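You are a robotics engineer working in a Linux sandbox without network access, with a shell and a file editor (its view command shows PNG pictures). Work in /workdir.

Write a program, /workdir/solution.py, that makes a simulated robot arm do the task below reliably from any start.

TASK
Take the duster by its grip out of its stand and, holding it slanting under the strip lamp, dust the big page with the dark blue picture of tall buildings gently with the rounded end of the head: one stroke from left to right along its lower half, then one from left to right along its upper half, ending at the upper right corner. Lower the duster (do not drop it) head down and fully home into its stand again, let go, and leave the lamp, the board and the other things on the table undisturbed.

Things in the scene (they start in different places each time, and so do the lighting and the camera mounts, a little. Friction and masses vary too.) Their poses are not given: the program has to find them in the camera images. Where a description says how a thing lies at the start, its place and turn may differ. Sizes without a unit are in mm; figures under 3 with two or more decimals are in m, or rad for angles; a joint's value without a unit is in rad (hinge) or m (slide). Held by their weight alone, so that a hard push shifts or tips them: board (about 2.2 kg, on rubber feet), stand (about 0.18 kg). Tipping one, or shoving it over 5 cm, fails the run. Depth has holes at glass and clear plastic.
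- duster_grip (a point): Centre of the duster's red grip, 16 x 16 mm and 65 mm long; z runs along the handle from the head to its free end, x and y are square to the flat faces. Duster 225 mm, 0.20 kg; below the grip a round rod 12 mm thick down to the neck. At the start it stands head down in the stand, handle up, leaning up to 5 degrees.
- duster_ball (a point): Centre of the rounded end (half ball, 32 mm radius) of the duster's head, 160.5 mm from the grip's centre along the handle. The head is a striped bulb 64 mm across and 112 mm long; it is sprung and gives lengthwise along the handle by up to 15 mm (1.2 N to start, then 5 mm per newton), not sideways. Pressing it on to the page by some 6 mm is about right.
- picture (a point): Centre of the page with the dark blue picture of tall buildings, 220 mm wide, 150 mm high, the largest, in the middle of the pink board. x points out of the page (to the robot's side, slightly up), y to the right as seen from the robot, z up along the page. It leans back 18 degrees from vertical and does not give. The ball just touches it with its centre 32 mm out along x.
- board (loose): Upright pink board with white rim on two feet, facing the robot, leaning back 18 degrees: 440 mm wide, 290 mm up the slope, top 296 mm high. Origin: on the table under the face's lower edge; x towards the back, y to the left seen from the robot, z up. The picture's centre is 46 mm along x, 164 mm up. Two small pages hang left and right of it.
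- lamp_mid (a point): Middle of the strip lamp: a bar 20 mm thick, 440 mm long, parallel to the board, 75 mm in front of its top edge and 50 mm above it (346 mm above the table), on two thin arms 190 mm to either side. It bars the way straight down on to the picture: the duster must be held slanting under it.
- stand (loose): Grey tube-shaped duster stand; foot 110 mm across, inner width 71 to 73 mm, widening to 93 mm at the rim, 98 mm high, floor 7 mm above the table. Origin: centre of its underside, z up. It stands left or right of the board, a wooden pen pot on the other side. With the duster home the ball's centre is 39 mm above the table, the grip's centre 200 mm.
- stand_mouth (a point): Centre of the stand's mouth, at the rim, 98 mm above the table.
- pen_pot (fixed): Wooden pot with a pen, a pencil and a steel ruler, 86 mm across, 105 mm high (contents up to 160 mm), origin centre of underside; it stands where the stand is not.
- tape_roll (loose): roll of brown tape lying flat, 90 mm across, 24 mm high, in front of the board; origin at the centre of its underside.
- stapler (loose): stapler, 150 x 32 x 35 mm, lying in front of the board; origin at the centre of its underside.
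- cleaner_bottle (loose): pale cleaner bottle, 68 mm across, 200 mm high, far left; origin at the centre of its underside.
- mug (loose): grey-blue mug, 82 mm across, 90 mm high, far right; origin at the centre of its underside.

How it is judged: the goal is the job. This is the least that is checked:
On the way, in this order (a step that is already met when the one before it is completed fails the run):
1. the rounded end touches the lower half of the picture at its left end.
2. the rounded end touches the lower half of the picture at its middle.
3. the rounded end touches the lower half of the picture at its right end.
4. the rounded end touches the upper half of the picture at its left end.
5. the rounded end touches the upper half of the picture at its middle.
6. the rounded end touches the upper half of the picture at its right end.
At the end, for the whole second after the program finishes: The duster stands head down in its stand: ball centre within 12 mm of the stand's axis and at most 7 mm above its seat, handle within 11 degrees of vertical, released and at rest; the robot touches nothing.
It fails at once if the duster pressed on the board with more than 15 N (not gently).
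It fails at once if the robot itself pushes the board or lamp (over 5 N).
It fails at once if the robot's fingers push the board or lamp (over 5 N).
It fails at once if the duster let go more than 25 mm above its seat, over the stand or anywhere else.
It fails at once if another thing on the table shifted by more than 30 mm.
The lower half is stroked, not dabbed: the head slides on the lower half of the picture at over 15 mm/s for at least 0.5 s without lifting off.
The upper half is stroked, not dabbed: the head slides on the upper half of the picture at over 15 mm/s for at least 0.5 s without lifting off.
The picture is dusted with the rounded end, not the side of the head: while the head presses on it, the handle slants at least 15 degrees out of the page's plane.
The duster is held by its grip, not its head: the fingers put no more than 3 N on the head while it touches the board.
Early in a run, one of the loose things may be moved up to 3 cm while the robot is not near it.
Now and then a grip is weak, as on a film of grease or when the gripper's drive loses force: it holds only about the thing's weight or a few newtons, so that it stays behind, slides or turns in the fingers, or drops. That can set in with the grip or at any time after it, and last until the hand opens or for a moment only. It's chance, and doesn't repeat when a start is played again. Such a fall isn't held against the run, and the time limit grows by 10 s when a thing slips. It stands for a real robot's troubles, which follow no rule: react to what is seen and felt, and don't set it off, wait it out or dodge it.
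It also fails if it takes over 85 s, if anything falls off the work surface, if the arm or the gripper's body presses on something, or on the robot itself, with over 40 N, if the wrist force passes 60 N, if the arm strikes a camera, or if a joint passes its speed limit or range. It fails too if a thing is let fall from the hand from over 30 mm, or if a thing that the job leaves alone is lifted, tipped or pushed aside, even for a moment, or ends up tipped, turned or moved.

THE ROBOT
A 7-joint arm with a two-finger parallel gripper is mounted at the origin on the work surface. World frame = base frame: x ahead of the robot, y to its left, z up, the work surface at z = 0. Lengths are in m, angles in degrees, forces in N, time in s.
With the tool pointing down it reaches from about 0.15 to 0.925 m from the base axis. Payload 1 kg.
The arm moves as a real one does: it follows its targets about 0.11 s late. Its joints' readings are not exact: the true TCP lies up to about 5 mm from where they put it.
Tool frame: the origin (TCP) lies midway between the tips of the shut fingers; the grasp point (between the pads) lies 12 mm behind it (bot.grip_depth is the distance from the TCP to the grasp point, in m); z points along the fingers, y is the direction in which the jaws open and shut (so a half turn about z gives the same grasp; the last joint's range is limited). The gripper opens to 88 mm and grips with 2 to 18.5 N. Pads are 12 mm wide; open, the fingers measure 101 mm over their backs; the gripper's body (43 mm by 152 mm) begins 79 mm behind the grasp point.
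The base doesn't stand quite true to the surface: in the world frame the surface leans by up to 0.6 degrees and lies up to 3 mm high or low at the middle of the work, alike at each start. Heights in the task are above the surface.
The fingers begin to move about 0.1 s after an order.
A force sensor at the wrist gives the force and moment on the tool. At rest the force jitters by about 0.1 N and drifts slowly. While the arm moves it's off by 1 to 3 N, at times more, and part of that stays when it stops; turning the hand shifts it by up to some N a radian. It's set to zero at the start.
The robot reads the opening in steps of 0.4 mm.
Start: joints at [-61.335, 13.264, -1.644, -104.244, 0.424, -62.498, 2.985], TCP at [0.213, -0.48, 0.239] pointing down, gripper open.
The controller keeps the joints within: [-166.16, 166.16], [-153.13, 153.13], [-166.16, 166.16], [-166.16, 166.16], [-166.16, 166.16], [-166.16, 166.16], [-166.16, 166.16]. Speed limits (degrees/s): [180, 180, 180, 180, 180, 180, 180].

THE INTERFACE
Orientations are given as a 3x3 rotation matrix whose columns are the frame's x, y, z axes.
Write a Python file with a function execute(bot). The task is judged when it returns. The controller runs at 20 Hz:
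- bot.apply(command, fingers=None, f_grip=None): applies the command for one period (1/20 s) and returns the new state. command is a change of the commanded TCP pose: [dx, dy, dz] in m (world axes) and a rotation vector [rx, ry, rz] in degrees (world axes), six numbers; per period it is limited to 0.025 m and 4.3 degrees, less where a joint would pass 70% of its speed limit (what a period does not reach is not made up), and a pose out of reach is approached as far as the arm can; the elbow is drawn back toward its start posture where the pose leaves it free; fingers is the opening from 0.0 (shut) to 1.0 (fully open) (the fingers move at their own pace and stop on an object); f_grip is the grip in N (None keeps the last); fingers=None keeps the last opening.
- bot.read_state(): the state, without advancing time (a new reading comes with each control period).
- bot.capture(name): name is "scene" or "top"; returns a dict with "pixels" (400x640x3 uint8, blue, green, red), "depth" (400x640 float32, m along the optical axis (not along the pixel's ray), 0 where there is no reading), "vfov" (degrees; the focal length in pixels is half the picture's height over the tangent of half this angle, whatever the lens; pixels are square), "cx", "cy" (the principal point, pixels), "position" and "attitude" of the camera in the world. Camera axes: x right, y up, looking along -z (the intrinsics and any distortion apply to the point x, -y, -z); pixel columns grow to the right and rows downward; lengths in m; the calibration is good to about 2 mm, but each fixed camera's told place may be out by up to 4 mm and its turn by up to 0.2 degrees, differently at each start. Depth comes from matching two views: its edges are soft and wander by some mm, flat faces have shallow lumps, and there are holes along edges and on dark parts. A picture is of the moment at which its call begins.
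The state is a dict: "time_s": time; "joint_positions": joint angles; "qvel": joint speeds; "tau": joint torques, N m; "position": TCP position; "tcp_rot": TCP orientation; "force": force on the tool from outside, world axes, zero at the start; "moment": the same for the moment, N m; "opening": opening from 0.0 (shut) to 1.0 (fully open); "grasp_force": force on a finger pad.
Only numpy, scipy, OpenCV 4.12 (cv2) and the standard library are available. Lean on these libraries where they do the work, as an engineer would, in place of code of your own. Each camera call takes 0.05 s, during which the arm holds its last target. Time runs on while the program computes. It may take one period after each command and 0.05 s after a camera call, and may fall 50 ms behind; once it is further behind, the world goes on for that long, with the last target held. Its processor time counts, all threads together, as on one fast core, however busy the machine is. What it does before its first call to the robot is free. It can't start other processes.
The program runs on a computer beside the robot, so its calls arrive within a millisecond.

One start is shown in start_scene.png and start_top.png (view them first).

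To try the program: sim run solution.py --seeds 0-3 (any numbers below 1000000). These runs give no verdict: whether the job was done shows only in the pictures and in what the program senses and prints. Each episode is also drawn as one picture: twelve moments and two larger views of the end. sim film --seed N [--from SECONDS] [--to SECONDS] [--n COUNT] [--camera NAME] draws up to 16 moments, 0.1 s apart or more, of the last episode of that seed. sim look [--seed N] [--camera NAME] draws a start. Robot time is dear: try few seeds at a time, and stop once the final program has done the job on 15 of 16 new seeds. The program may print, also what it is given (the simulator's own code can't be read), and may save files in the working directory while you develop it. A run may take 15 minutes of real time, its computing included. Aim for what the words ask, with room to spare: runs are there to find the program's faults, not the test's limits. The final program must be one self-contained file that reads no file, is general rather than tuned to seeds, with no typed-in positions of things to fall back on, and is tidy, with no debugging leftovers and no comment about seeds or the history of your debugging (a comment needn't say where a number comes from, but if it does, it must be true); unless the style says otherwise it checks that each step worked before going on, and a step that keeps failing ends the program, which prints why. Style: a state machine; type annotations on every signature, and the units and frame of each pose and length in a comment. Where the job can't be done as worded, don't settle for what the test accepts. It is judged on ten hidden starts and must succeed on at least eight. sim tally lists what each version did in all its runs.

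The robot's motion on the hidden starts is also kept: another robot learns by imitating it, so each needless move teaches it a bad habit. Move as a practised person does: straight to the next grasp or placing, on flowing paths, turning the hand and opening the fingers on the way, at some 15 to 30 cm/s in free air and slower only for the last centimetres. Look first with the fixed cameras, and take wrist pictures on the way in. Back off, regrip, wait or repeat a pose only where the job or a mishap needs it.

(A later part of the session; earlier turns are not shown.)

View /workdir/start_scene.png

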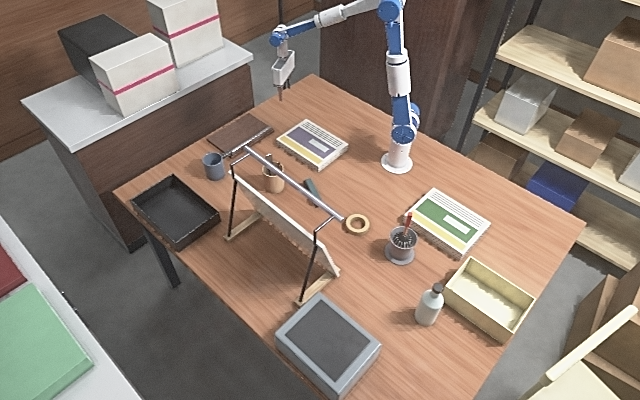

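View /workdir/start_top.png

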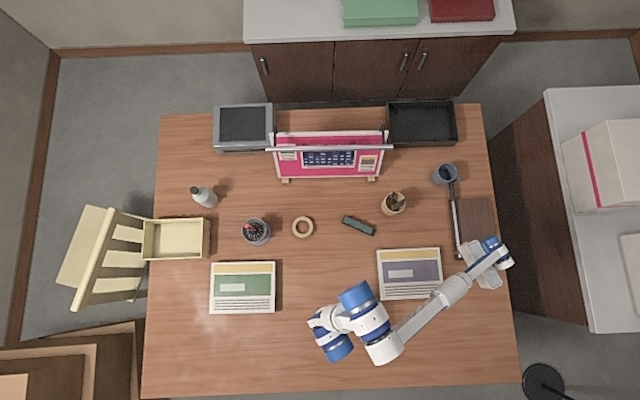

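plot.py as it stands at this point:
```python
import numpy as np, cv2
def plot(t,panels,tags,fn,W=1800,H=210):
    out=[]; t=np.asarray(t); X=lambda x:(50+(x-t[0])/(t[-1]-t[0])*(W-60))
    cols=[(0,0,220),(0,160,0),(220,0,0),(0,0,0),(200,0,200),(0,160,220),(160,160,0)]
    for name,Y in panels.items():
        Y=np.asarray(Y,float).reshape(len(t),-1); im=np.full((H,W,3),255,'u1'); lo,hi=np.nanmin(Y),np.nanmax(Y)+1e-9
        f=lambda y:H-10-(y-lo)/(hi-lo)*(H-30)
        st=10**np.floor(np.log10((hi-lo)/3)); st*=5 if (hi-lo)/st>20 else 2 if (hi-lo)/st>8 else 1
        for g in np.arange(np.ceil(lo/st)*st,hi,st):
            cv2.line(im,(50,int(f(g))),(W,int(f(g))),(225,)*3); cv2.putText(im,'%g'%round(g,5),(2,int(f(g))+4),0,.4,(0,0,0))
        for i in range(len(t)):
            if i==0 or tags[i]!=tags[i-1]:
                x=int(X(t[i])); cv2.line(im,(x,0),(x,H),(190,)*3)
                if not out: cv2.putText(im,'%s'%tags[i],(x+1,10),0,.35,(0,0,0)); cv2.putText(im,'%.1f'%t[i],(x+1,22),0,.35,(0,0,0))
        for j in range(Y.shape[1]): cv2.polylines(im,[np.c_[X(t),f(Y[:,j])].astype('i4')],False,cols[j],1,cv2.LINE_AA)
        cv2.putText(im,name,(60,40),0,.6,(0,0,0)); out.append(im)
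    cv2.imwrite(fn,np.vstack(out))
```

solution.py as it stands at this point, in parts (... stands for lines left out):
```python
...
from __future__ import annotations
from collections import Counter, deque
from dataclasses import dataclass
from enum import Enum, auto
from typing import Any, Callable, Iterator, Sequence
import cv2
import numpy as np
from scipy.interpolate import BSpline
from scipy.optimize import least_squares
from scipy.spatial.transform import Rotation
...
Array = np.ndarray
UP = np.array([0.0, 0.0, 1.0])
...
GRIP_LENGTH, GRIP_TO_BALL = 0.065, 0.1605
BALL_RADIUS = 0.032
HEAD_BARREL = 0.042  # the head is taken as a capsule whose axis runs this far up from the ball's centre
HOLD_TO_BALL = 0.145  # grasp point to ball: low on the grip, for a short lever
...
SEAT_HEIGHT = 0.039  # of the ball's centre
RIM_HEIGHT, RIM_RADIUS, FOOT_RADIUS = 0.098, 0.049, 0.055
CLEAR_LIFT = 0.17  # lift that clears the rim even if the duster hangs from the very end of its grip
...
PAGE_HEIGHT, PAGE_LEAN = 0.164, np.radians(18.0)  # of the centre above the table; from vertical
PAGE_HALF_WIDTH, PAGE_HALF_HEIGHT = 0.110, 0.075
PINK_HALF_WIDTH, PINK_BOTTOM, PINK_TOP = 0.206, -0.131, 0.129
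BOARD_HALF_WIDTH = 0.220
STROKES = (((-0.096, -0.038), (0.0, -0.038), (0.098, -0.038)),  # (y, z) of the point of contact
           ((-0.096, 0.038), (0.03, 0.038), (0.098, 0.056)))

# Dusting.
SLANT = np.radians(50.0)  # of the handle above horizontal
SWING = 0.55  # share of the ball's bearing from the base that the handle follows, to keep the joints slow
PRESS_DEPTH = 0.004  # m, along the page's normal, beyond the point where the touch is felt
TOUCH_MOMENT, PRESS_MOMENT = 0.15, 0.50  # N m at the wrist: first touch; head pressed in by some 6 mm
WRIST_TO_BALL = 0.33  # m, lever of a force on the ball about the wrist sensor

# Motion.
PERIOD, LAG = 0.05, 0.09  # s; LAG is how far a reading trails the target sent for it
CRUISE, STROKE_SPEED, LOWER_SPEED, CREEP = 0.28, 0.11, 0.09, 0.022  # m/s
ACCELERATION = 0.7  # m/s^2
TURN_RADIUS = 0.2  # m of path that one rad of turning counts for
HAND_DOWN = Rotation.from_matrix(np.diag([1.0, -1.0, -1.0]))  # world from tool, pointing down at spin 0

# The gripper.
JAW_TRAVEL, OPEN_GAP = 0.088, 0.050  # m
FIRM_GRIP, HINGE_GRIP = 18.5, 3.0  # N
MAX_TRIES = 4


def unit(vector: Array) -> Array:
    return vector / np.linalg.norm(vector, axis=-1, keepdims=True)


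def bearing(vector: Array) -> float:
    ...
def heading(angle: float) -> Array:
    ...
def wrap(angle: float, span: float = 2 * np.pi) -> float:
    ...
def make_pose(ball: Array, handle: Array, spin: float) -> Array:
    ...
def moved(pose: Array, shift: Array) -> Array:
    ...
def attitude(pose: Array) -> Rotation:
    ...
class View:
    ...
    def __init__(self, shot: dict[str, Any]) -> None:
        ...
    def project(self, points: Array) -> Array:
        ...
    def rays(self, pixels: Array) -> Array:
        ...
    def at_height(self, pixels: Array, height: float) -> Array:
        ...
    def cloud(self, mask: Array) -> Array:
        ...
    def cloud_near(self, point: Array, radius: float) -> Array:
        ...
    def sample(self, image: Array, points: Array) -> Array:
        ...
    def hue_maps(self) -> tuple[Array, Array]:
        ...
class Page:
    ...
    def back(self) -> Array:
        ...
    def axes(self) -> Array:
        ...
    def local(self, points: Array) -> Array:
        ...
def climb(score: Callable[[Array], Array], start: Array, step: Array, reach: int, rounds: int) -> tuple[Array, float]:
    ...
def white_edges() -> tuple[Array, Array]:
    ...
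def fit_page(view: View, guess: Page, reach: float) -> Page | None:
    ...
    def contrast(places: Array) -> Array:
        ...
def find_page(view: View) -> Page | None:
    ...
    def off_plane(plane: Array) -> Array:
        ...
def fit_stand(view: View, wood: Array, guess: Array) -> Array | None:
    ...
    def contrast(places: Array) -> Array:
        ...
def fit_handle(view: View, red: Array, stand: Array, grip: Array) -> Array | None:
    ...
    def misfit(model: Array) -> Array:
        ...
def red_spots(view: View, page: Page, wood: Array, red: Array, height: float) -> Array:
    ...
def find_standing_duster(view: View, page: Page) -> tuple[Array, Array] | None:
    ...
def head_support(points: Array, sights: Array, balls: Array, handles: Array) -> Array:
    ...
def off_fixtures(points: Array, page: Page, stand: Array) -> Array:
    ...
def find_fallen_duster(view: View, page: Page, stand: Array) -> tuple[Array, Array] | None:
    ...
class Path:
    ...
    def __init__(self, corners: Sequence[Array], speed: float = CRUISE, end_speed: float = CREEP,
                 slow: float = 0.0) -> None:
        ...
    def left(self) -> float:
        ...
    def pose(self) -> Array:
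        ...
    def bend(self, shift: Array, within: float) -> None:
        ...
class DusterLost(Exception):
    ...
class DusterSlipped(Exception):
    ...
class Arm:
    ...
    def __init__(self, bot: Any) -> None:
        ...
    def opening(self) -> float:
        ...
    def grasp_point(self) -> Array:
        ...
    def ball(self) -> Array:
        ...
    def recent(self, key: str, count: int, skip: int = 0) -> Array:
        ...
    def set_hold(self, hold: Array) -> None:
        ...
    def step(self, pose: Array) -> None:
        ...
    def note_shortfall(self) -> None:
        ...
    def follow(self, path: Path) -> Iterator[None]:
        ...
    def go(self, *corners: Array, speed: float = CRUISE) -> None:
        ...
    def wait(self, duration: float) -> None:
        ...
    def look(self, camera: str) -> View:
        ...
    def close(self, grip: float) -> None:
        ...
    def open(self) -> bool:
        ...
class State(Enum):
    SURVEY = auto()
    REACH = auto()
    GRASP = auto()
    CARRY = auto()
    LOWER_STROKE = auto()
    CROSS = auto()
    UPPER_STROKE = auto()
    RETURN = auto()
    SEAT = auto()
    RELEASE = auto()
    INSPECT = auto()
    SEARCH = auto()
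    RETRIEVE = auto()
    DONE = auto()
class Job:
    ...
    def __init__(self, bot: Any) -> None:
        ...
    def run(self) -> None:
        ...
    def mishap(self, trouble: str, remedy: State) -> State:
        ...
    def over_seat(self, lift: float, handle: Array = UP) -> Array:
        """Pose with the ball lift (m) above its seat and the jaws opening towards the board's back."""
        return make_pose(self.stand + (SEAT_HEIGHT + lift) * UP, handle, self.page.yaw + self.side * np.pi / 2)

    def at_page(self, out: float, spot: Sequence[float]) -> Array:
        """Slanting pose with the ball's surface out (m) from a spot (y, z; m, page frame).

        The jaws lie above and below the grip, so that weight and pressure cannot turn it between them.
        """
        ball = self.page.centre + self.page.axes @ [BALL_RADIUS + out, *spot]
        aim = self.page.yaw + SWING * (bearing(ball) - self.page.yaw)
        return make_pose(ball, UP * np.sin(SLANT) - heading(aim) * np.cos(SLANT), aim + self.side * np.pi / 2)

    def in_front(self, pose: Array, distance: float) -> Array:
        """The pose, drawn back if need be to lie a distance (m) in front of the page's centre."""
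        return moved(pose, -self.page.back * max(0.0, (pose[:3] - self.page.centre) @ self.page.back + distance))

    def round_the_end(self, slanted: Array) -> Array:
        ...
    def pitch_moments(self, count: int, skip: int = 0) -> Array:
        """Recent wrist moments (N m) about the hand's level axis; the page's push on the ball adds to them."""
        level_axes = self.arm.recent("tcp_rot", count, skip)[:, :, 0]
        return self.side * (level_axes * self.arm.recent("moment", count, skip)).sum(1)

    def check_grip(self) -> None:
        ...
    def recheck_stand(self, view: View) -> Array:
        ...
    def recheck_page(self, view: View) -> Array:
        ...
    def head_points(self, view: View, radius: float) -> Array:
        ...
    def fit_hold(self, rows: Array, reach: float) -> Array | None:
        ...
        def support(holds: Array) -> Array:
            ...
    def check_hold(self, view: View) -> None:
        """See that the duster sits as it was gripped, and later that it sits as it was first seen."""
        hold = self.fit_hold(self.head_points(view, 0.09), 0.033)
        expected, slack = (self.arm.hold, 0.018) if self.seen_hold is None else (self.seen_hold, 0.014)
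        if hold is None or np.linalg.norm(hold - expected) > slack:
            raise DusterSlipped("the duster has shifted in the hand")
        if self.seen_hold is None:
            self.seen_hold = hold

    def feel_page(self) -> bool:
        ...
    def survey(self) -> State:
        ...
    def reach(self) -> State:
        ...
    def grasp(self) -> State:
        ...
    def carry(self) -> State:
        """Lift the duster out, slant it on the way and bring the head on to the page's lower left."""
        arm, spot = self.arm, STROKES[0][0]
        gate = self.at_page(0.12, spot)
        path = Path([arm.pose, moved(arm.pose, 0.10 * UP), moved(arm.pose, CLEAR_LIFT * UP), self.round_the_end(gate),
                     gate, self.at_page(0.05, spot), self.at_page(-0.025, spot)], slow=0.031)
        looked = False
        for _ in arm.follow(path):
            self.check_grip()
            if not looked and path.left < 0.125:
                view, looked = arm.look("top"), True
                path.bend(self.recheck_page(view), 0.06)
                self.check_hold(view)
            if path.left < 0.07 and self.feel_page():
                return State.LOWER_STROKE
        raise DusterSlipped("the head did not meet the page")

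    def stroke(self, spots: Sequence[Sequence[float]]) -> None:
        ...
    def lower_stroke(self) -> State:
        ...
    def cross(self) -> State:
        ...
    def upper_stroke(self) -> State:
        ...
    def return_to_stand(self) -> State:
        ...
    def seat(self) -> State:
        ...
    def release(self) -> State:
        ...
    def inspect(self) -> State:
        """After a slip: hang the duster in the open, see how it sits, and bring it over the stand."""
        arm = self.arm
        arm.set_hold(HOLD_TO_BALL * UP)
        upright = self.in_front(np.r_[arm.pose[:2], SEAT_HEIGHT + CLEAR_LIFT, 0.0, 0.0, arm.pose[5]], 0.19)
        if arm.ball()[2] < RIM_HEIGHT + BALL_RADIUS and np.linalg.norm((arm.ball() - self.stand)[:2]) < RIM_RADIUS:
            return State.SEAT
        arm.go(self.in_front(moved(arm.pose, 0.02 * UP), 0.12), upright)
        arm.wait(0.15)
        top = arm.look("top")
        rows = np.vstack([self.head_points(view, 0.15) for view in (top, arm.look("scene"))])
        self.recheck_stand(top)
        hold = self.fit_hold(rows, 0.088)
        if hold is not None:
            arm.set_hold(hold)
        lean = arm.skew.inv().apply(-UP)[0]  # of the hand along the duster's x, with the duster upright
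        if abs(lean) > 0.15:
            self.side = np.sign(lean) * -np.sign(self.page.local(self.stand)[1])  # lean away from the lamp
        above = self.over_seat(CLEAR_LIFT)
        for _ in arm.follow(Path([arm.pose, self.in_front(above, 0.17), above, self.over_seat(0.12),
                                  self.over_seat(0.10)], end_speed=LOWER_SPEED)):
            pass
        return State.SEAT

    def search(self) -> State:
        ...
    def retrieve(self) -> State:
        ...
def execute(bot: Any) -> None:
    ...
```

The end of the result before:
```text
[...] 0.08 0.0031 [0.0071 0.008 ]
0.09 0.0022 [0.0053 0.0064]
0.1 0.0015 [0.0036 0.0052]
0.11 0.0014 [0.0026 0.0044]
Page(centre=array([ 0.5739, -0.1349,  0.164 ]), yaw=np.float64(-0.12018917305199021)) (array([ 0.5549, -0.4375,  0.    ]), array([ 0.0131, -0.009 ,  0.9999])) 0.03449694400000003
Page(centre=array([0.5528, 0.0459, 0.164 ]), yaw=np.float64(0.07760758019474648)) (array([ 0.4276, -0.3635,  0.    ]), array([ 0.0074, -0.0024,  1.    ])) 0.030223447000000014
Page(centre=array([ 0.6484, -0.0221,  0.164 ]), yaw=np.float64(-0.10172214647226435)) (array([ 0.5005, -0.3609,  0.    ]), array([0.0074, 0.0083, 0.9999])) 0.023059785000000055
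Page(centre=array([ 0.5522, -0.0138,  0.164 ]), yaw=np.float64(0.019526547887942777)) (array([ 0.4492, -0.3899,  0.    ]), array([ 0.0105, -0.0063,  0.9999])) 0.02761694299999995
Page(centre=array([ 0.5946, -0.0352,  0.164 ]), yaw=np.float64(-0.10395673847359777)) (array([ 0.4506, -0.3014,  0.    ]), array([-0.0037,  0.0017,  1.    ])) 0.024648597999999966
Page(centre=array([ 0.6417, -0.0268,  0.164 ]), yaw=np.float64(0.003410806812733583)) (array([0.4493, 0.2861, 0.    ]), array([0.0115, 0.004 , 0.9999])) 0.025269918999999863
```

```bash
cd /workdir; sed -i 's/PERIOD, LAG = 0.05, 0.09/PERIOD, LAG = 0.05, 0.11/' solution.py; python3 mk.py; sim run dev.py --seeds 3-7
```

```text
seed 3: ran (43.7 s)
  peaks (forces smoothed over 0.04 s; joint_speed as a share of its limit): {'wrist_N': 3.63, 'joint_speed': 0.53}
  printed:
    12.8 s: the duster has shifted in the hand; going to INSPECT.
    The page is dusted and the duster is back in its stand.
    key 45_-39 fault None lean 0.7 | page@grasp [21. -8.  0.] | gap 20.7 | hold [ 3.  7. -1.] | touch -4.7 | hold [4. 6. 1.] | touch -5.2 | hold [-22.   4.  -1.] | hold [-25.  -1.   4.] | seat [ 0.3  2.  -8.2] | gap 16.2 | hold [ 3.  7. -1.] | touch -5.6 | hold [6. 6. 0.] | touch -6.0 | hold [ 0.  3. -1.] | seat [ 0.5 -1.3 -2.7]
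seed 4: ran (36.9 s, 0.05 s of it while the program computed)
  peaks (forces smoothed over 0.04 s; joint_speed as a share of its limit): {'wrist_N': 3.48, 'joint_speed': 0.5}
  printed:
    9.2 s: the duster has shifted in the hand; going to INSPECT.
    The page is dusted and the duster is back in its stand.
    key 45_-30 fault None lean 0.4 | page@grasp [18. -8.  0.] | gap 16.2 | hold [ 1. 10. -1.] | touch -9.5 | hold [-19.  14.  -4.] | hold [-21.   7.  -3.] | seat [-1.3 -1.3 -0.5] | gap 15.8 | hold [ 3.  8. -1.] | touch -8.2 | hold [ 3. 16. -1.] | STAND@cross [-10.   1.   0.] | touch -8.8 | hold [ 3. 11.  1.] | seat [ 2.1 -1.3 -1.8]
seed 5: ran (21.3 s)
  peaks (forces smoothed over 0.04 s; joint_speed as a share of its limit): {'wrist_N': 3.55, 'joint_speed': 0.31}
  printed:
    The page is dusted and the duster is back in its stand.
    key 45_29 fault None lean 0.7 | page@grasp [-26.  12.   0.] | gap 18.8 | hold [-3. -8. -4.] | touch -8.7 | hold [-1. -8. -4.] | touch -9.1 | hold [ 0. -8.  0.] | seat [ 0.7  0.1 -2.8]
seed 6: ran (21.25 s)
  peaks (forces smoothed over 0.04 s; joint_speed as a share of its limit): {'wrist_N': 3.67, 'joint_speed': 0.36}
  printed:
    The page is dusted and the duster is back in its stand.
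    key 53_27 fault None lean 0.1 | page@grasp [24. -3.  0.] | gap 19.6 | hold [  4. -10.   1.] | touch -9.1 | hold [ 1. -6. -3.] | touch -9.7 | hold [ 4. -4. -3.] | seat [ 0.6  0.1 -2.7]
seed 7: ran (22.3 s)
  peaks (forces smoothed over 0.04 s; joint_speed as a share of its limit): {'wrist_N': 3.57, 'joint_speed': 0.33}
  printed:
    The page is dusted and the duster is back in its stand.
    key 57_27 fault None lean 0.9 | page@grasp [-14.  -7.   0.] | gap 21.1 | hold [ 0. -6. -4.] | touch -7.5 | hold [ 6. -3.  1.] | touch -8.0 | hold [ 0. -4.  0.] | seat [ 0.5 -0.1 -2.8]
seed 3 drawn, picture: /workdir/pics/film_17_3.png
seed 4 drawn, picture: /workdir/pics/film_17_4.png
seed 5 drawn, picture: /workdir/pics/film_17_5.png
seed 6 drawn, picture: /workdir/pics/film_17_6.png
seed 7 drawn, picture: /workdir/pics/film_17_7.png
5 run
```

```bash
cd /workdir; cat > pl.py <<'E'
import pickle,sys
from plot import *
ims=[]
for n in sys.argv[1:]:
  n,*w=n.split(':'); w=[float(x) for x in w] or [0,100]
  log=[l for l in pickle.load(open(f'data/r_{n}.pkl','rb'))[0] if w[0]<l['time_s']<w[1]]
  A=lambda k:np.array([l[k] for l in log])
  R=A('tcp_rot'); F=np.einsum('nij,ni->nj',R,A('force'));M=np.einsum('nij,ni->nj',R,A('moment')); t=A('time_s')
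  v=np.linalg.norm(np.gradient(A('position'),t,axis=0),axis=1)
  plot(t,dict(Ftool=F,Mtool=M,op_gf=np.c_[np.clip(A('opening')*88,10,23),A('grasp_force').clip(10,30)],v_z=np.c_[v,A('position')[:,2]]),A('tag'),f'p.png',H=190); ims.append(cv2.imread('p.png'))
cv2.imwrite('p.png',np.vstack(ims))
E
python3 pl.py 45_-39:0:22 45_-30:0:22
```

View /workdir/p.png

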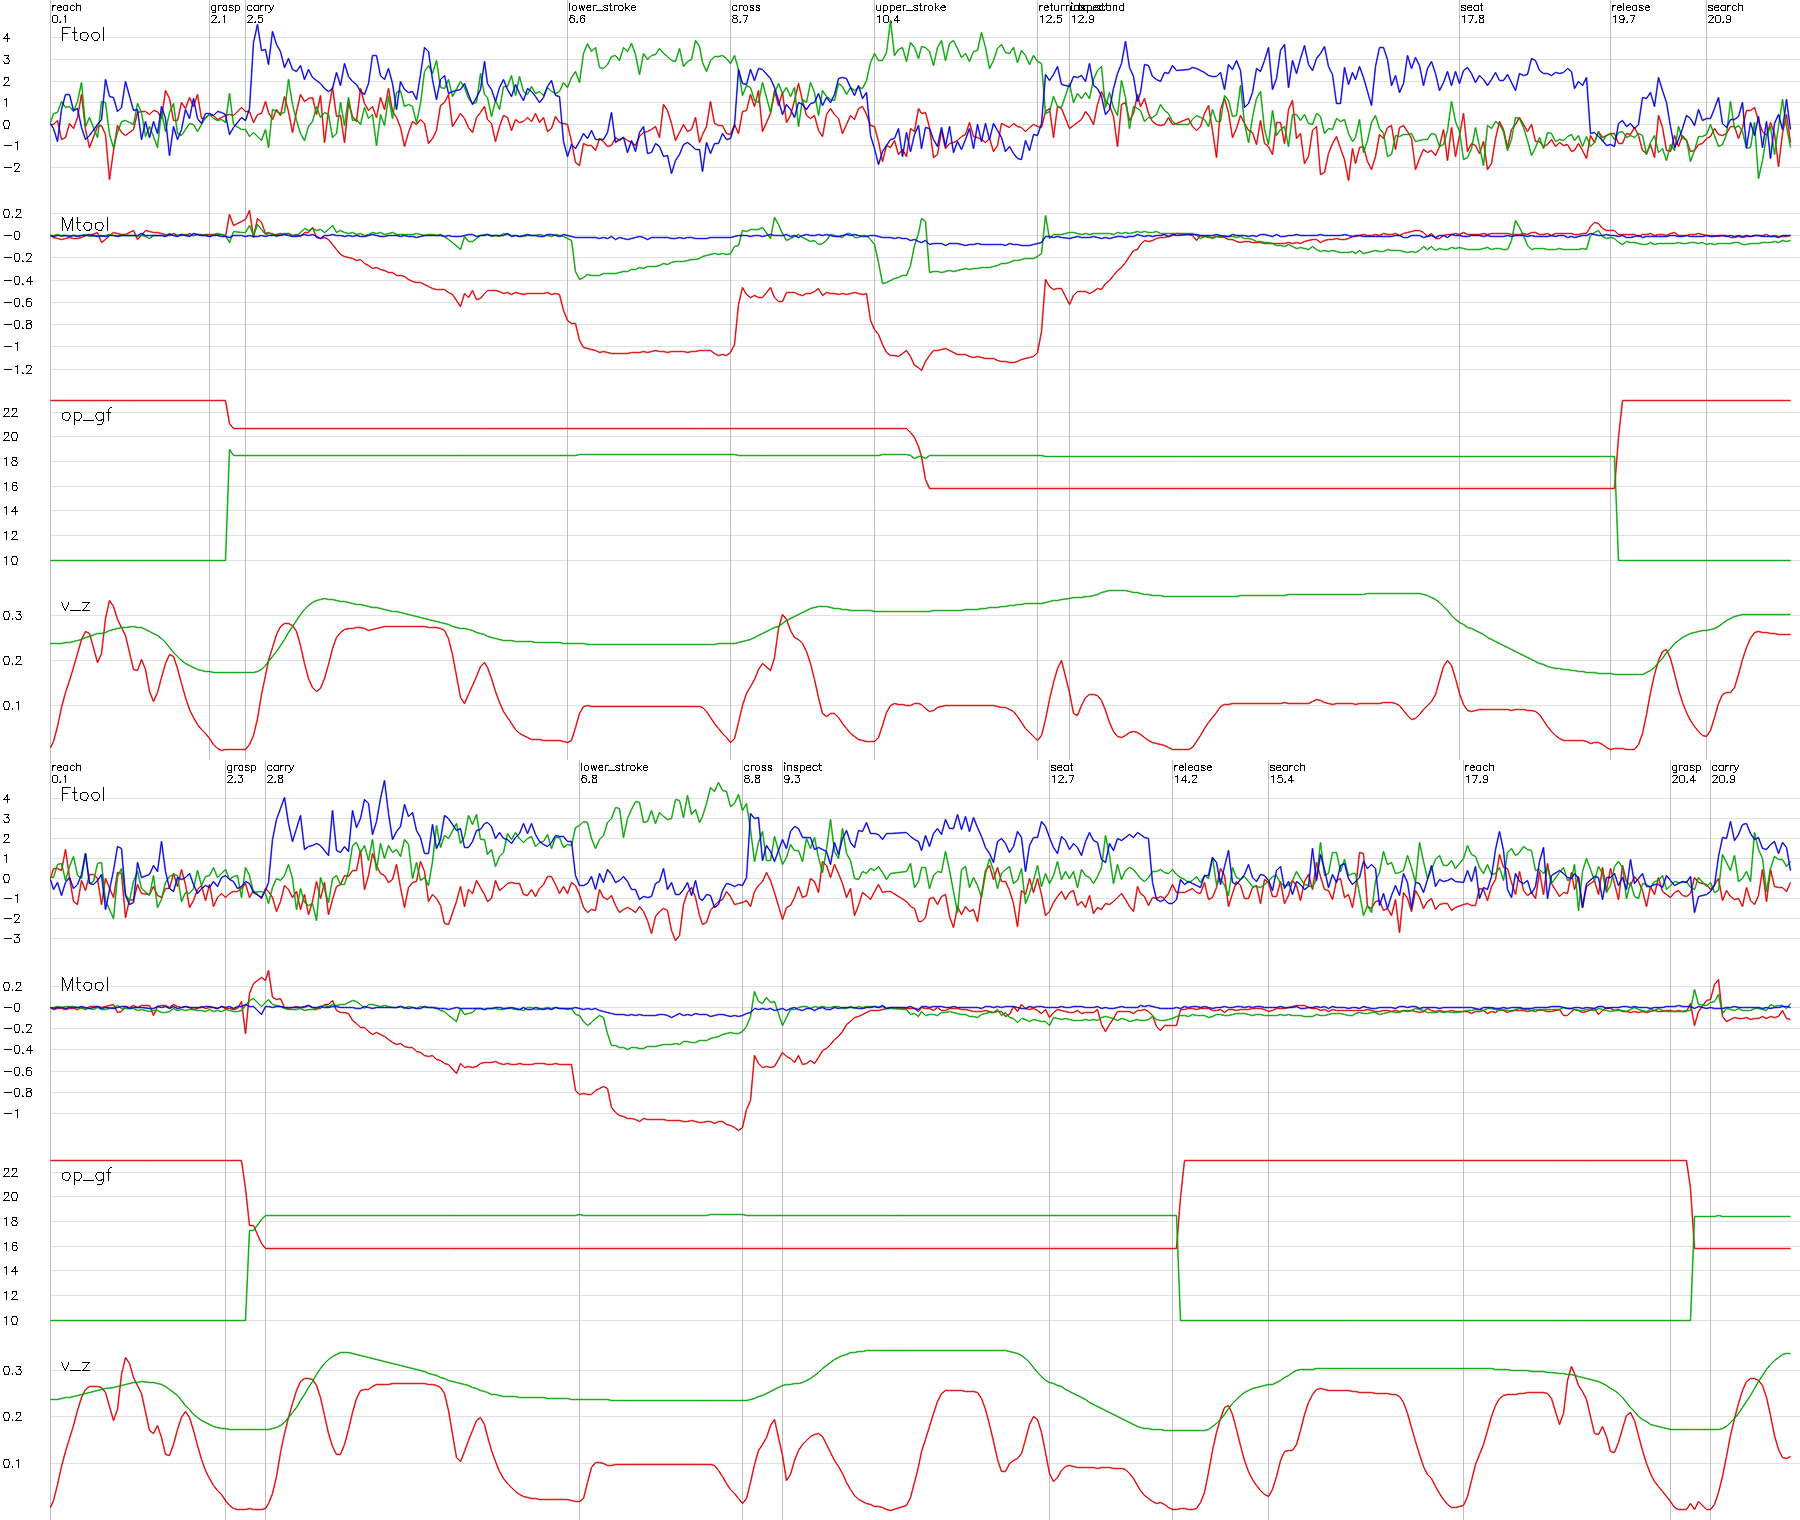

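```bash
cd /workdir; python3 - <<'E'
s=open('solution.py').read()
def rep(a,b):
    global s
    assert s.count(a)==1,a
    s=s.replace(a,b)
rep('''PRESS_DEPTH =''','''ROLL = np.radians([22.0, 12.0])  # of the jaws about the handle, at the page's left and right edge
SAG = 0.005  # m by which the ball of the slanted duster hangs low
PRESS_DEPTH =''')
rep('''        The jaws lie above and below the grip, so that weight and pressure cannot turn it between them.
        """
        ball = self.page.centre + self.page.axes @ [BALL_RADIUS + out, *spot]
        aim = self.page.yaw + SWING * (bearing(ball) - self.page.yaw)
        return make_pose(ball, UP * np.sin(SLANT) - heading(aim) * np.cos(SLANT), aim + self.side * np.pi / 2)
''','''        The jaws lie above and below the grip, rolled so that weight, pressure and friction together bear on
        the pads' faces and do not turn the duster between them.
        """
        ball = self.page.centre + self.page.axes @ [BALL_RADIUS + out, spot[0], spot[1] + SAG]
        aim = self.page.yaw + SWING * (bearing(ball) - self.page.yaw)
        roll = np.interp(spot[0], [-PAGE_HALF_WIDTH, PAGE_HALF_WIDTH], ROLL)
        return make_pose(ball, UP * np.sin(SLANT) - heading(aim) * np.cos(SLANT), aim + self.side * np.pi / 2 - roll)
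''')
rep('''        level_axes = self.arm.recent("tcp_rot", count, skip)[:, :, 0]
        return self.side * (level_axes''','''        level_axes = unit(np.cross(UP, self.arm.recent("tcp_rot", count, skip)[:, :, 2]))
        return (level_axes''')
rep("slow=0.031","slow=0.026")
rep('''        expected, slack = (self.arm.hold, 0.018) if self.seen_hold is None else (self.seen_hold, 0.014)
''','''        expected = self.arm.hold - SAG * self.arm.state["tcp_rot"][2] if self.seen_hold is None else self.seen_hold
''')
rep("np.linalg.norm(hold - expected) > slack","np.linalg.norm(hold - expected) > 0.016")
rep('''        lean = arm.skew.inv().apply(-UP)[0]  # of the hand along the duster's x, with the duster upright
        if abs(lean) > 0.15:
            self.side = np.sign(lean) * -np.sign(self.page.local(self.stand)[1])  # lean away from the lamp
''','''        self.side = min((1.0, -1.0), key=self.awkwardness)
''')
rep('''    # Senses.
''','''    def awkwardness(self, side: float) -> float:
        """Turn (rad) the hand needs to stow the duster with its jaws to one side, more if it would near the lamp."""
        pose = np.r_[self.over_seat(0.0)[:5], self.page.yaw + side * np.pi / 2]
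        fingers = (attitude(pose) * self.arm.skew.inv()).apply(UP)
        body = pose[:3] + np.linalg.norm(self.arm.hold) * UP - 0.18 * fingers  # m, world, at the lamp's height
        crowded = abs(self.page.local(body)[1]) < BOARD_HALF_WIDTH + 0.045
        return abs(pose[5] - self.arm.pose[5]) + 2 * np.pi * crowded

    # Senses.
''')
open('solution.py','w').write(s)
E
python3 mk.py "{'45_29':('lower_stroke',1,'drop',9),'53_27':('carry',1.6,'drop',9),'45_-39':('upper_stroke',1.5,'drop',9),'45_-30':('carry',2.0,'drop',9)}"; sed -i 's/^MAX_TRIES = 4/MAX_TRIES = 1/' dev.py;  sim run dev.py --seeds 3-6
```

```text
seed 3: ran (21.3 s)
  peaks (forces smoothed over 0.04 s; joint_speed as a share of its limit): {'wrist_N': 3.67, 'joint_speed': 0.36}
  printed:
    11.9 s: the head did not stay on the page; going to INSPECT.
    19.9 s: the head did not reach its seat; going to INSPECT.
    Giving up at INSPECT: the head did not reach its seat.
    key 45_-39 fault ('upper_stroke', 1.5, 'drop', 9) lean 0.7 | page@grasp [21. -8.  0.] | gap 20.7 | hold [6. 4. 0.] | touch -4.5 | hold [7. 3. 1.] | touch -5.1 | hold None
seed 4: ran (14.6 s)
  peaks (forces smoothed over 0.04 s; joint_speed as a share of its limit): {'wrist_N': 2.88, 'joint_speed': 0.51}
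  printed:
    5.0 s: the grip has gone weak; going to INSPECT.
    13.2 s: the head did not reach its seat; going to INSPECT.
    Giving up at INSPECT: the head did not reach its seat.
    key 45_-30 fault ('carry', 2.0, 'drop', 9) lean 0.4 | page@grasp [18. -8.  0.] | gap 17.7 | hold None
seed 5: ran (18.95 s)
  peaks (forces smoothed over 0.04 s; joint_speed as a share of its limit): {'wrist_N': 3.5, 'joint_speed': 0.49}
  printed:
    9.5 s: the head did not stay on the page; going to INSPECT.
    17.6 s: the head did not reach its seat; going to INSPECT.
    Giving up at INSPECT: the head did not reach its seat.
    key 45_29 fault ('lower_stroke', 1, 'drop', 9) lean 0.7 | page@grasp [-26.  12.   0.] | gap 18.8 | hold [-7. -6. -4.] | touch -8.6 | hold None
seed 6: ran (15.6 s)
  peaks (forces smoothed over 0.04 s; joint_speed as a share of its limit): {'wrist_N': 2.92, 'joint_speed': 0.56}
  printed:
    6.9 s: the duster has shifted in the hand; going to INSPECT.
    14.2 s: the head did not reach its seat; going to INSPECT.
    Giving up at INSPECT: the head did not reach its seat.
    key 53_27 fault ('carry', 1.6, 'drop', 9) lean 0.1 | page@grasp [24. -3.  0.] | gap 19.6 | hold [-14. -36.  22.] | hold None
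seed 3 drawn, picture: /workdir/pics/film_21_3.png
seed 4 drawn, picture: /workdir/pics/film_21_4.png
seed 5 drawn, picture: /workdir/pics/film_21_5.png
seed 6 drawn, picture: /workdir/pics/film_21_6.png
4 run
```

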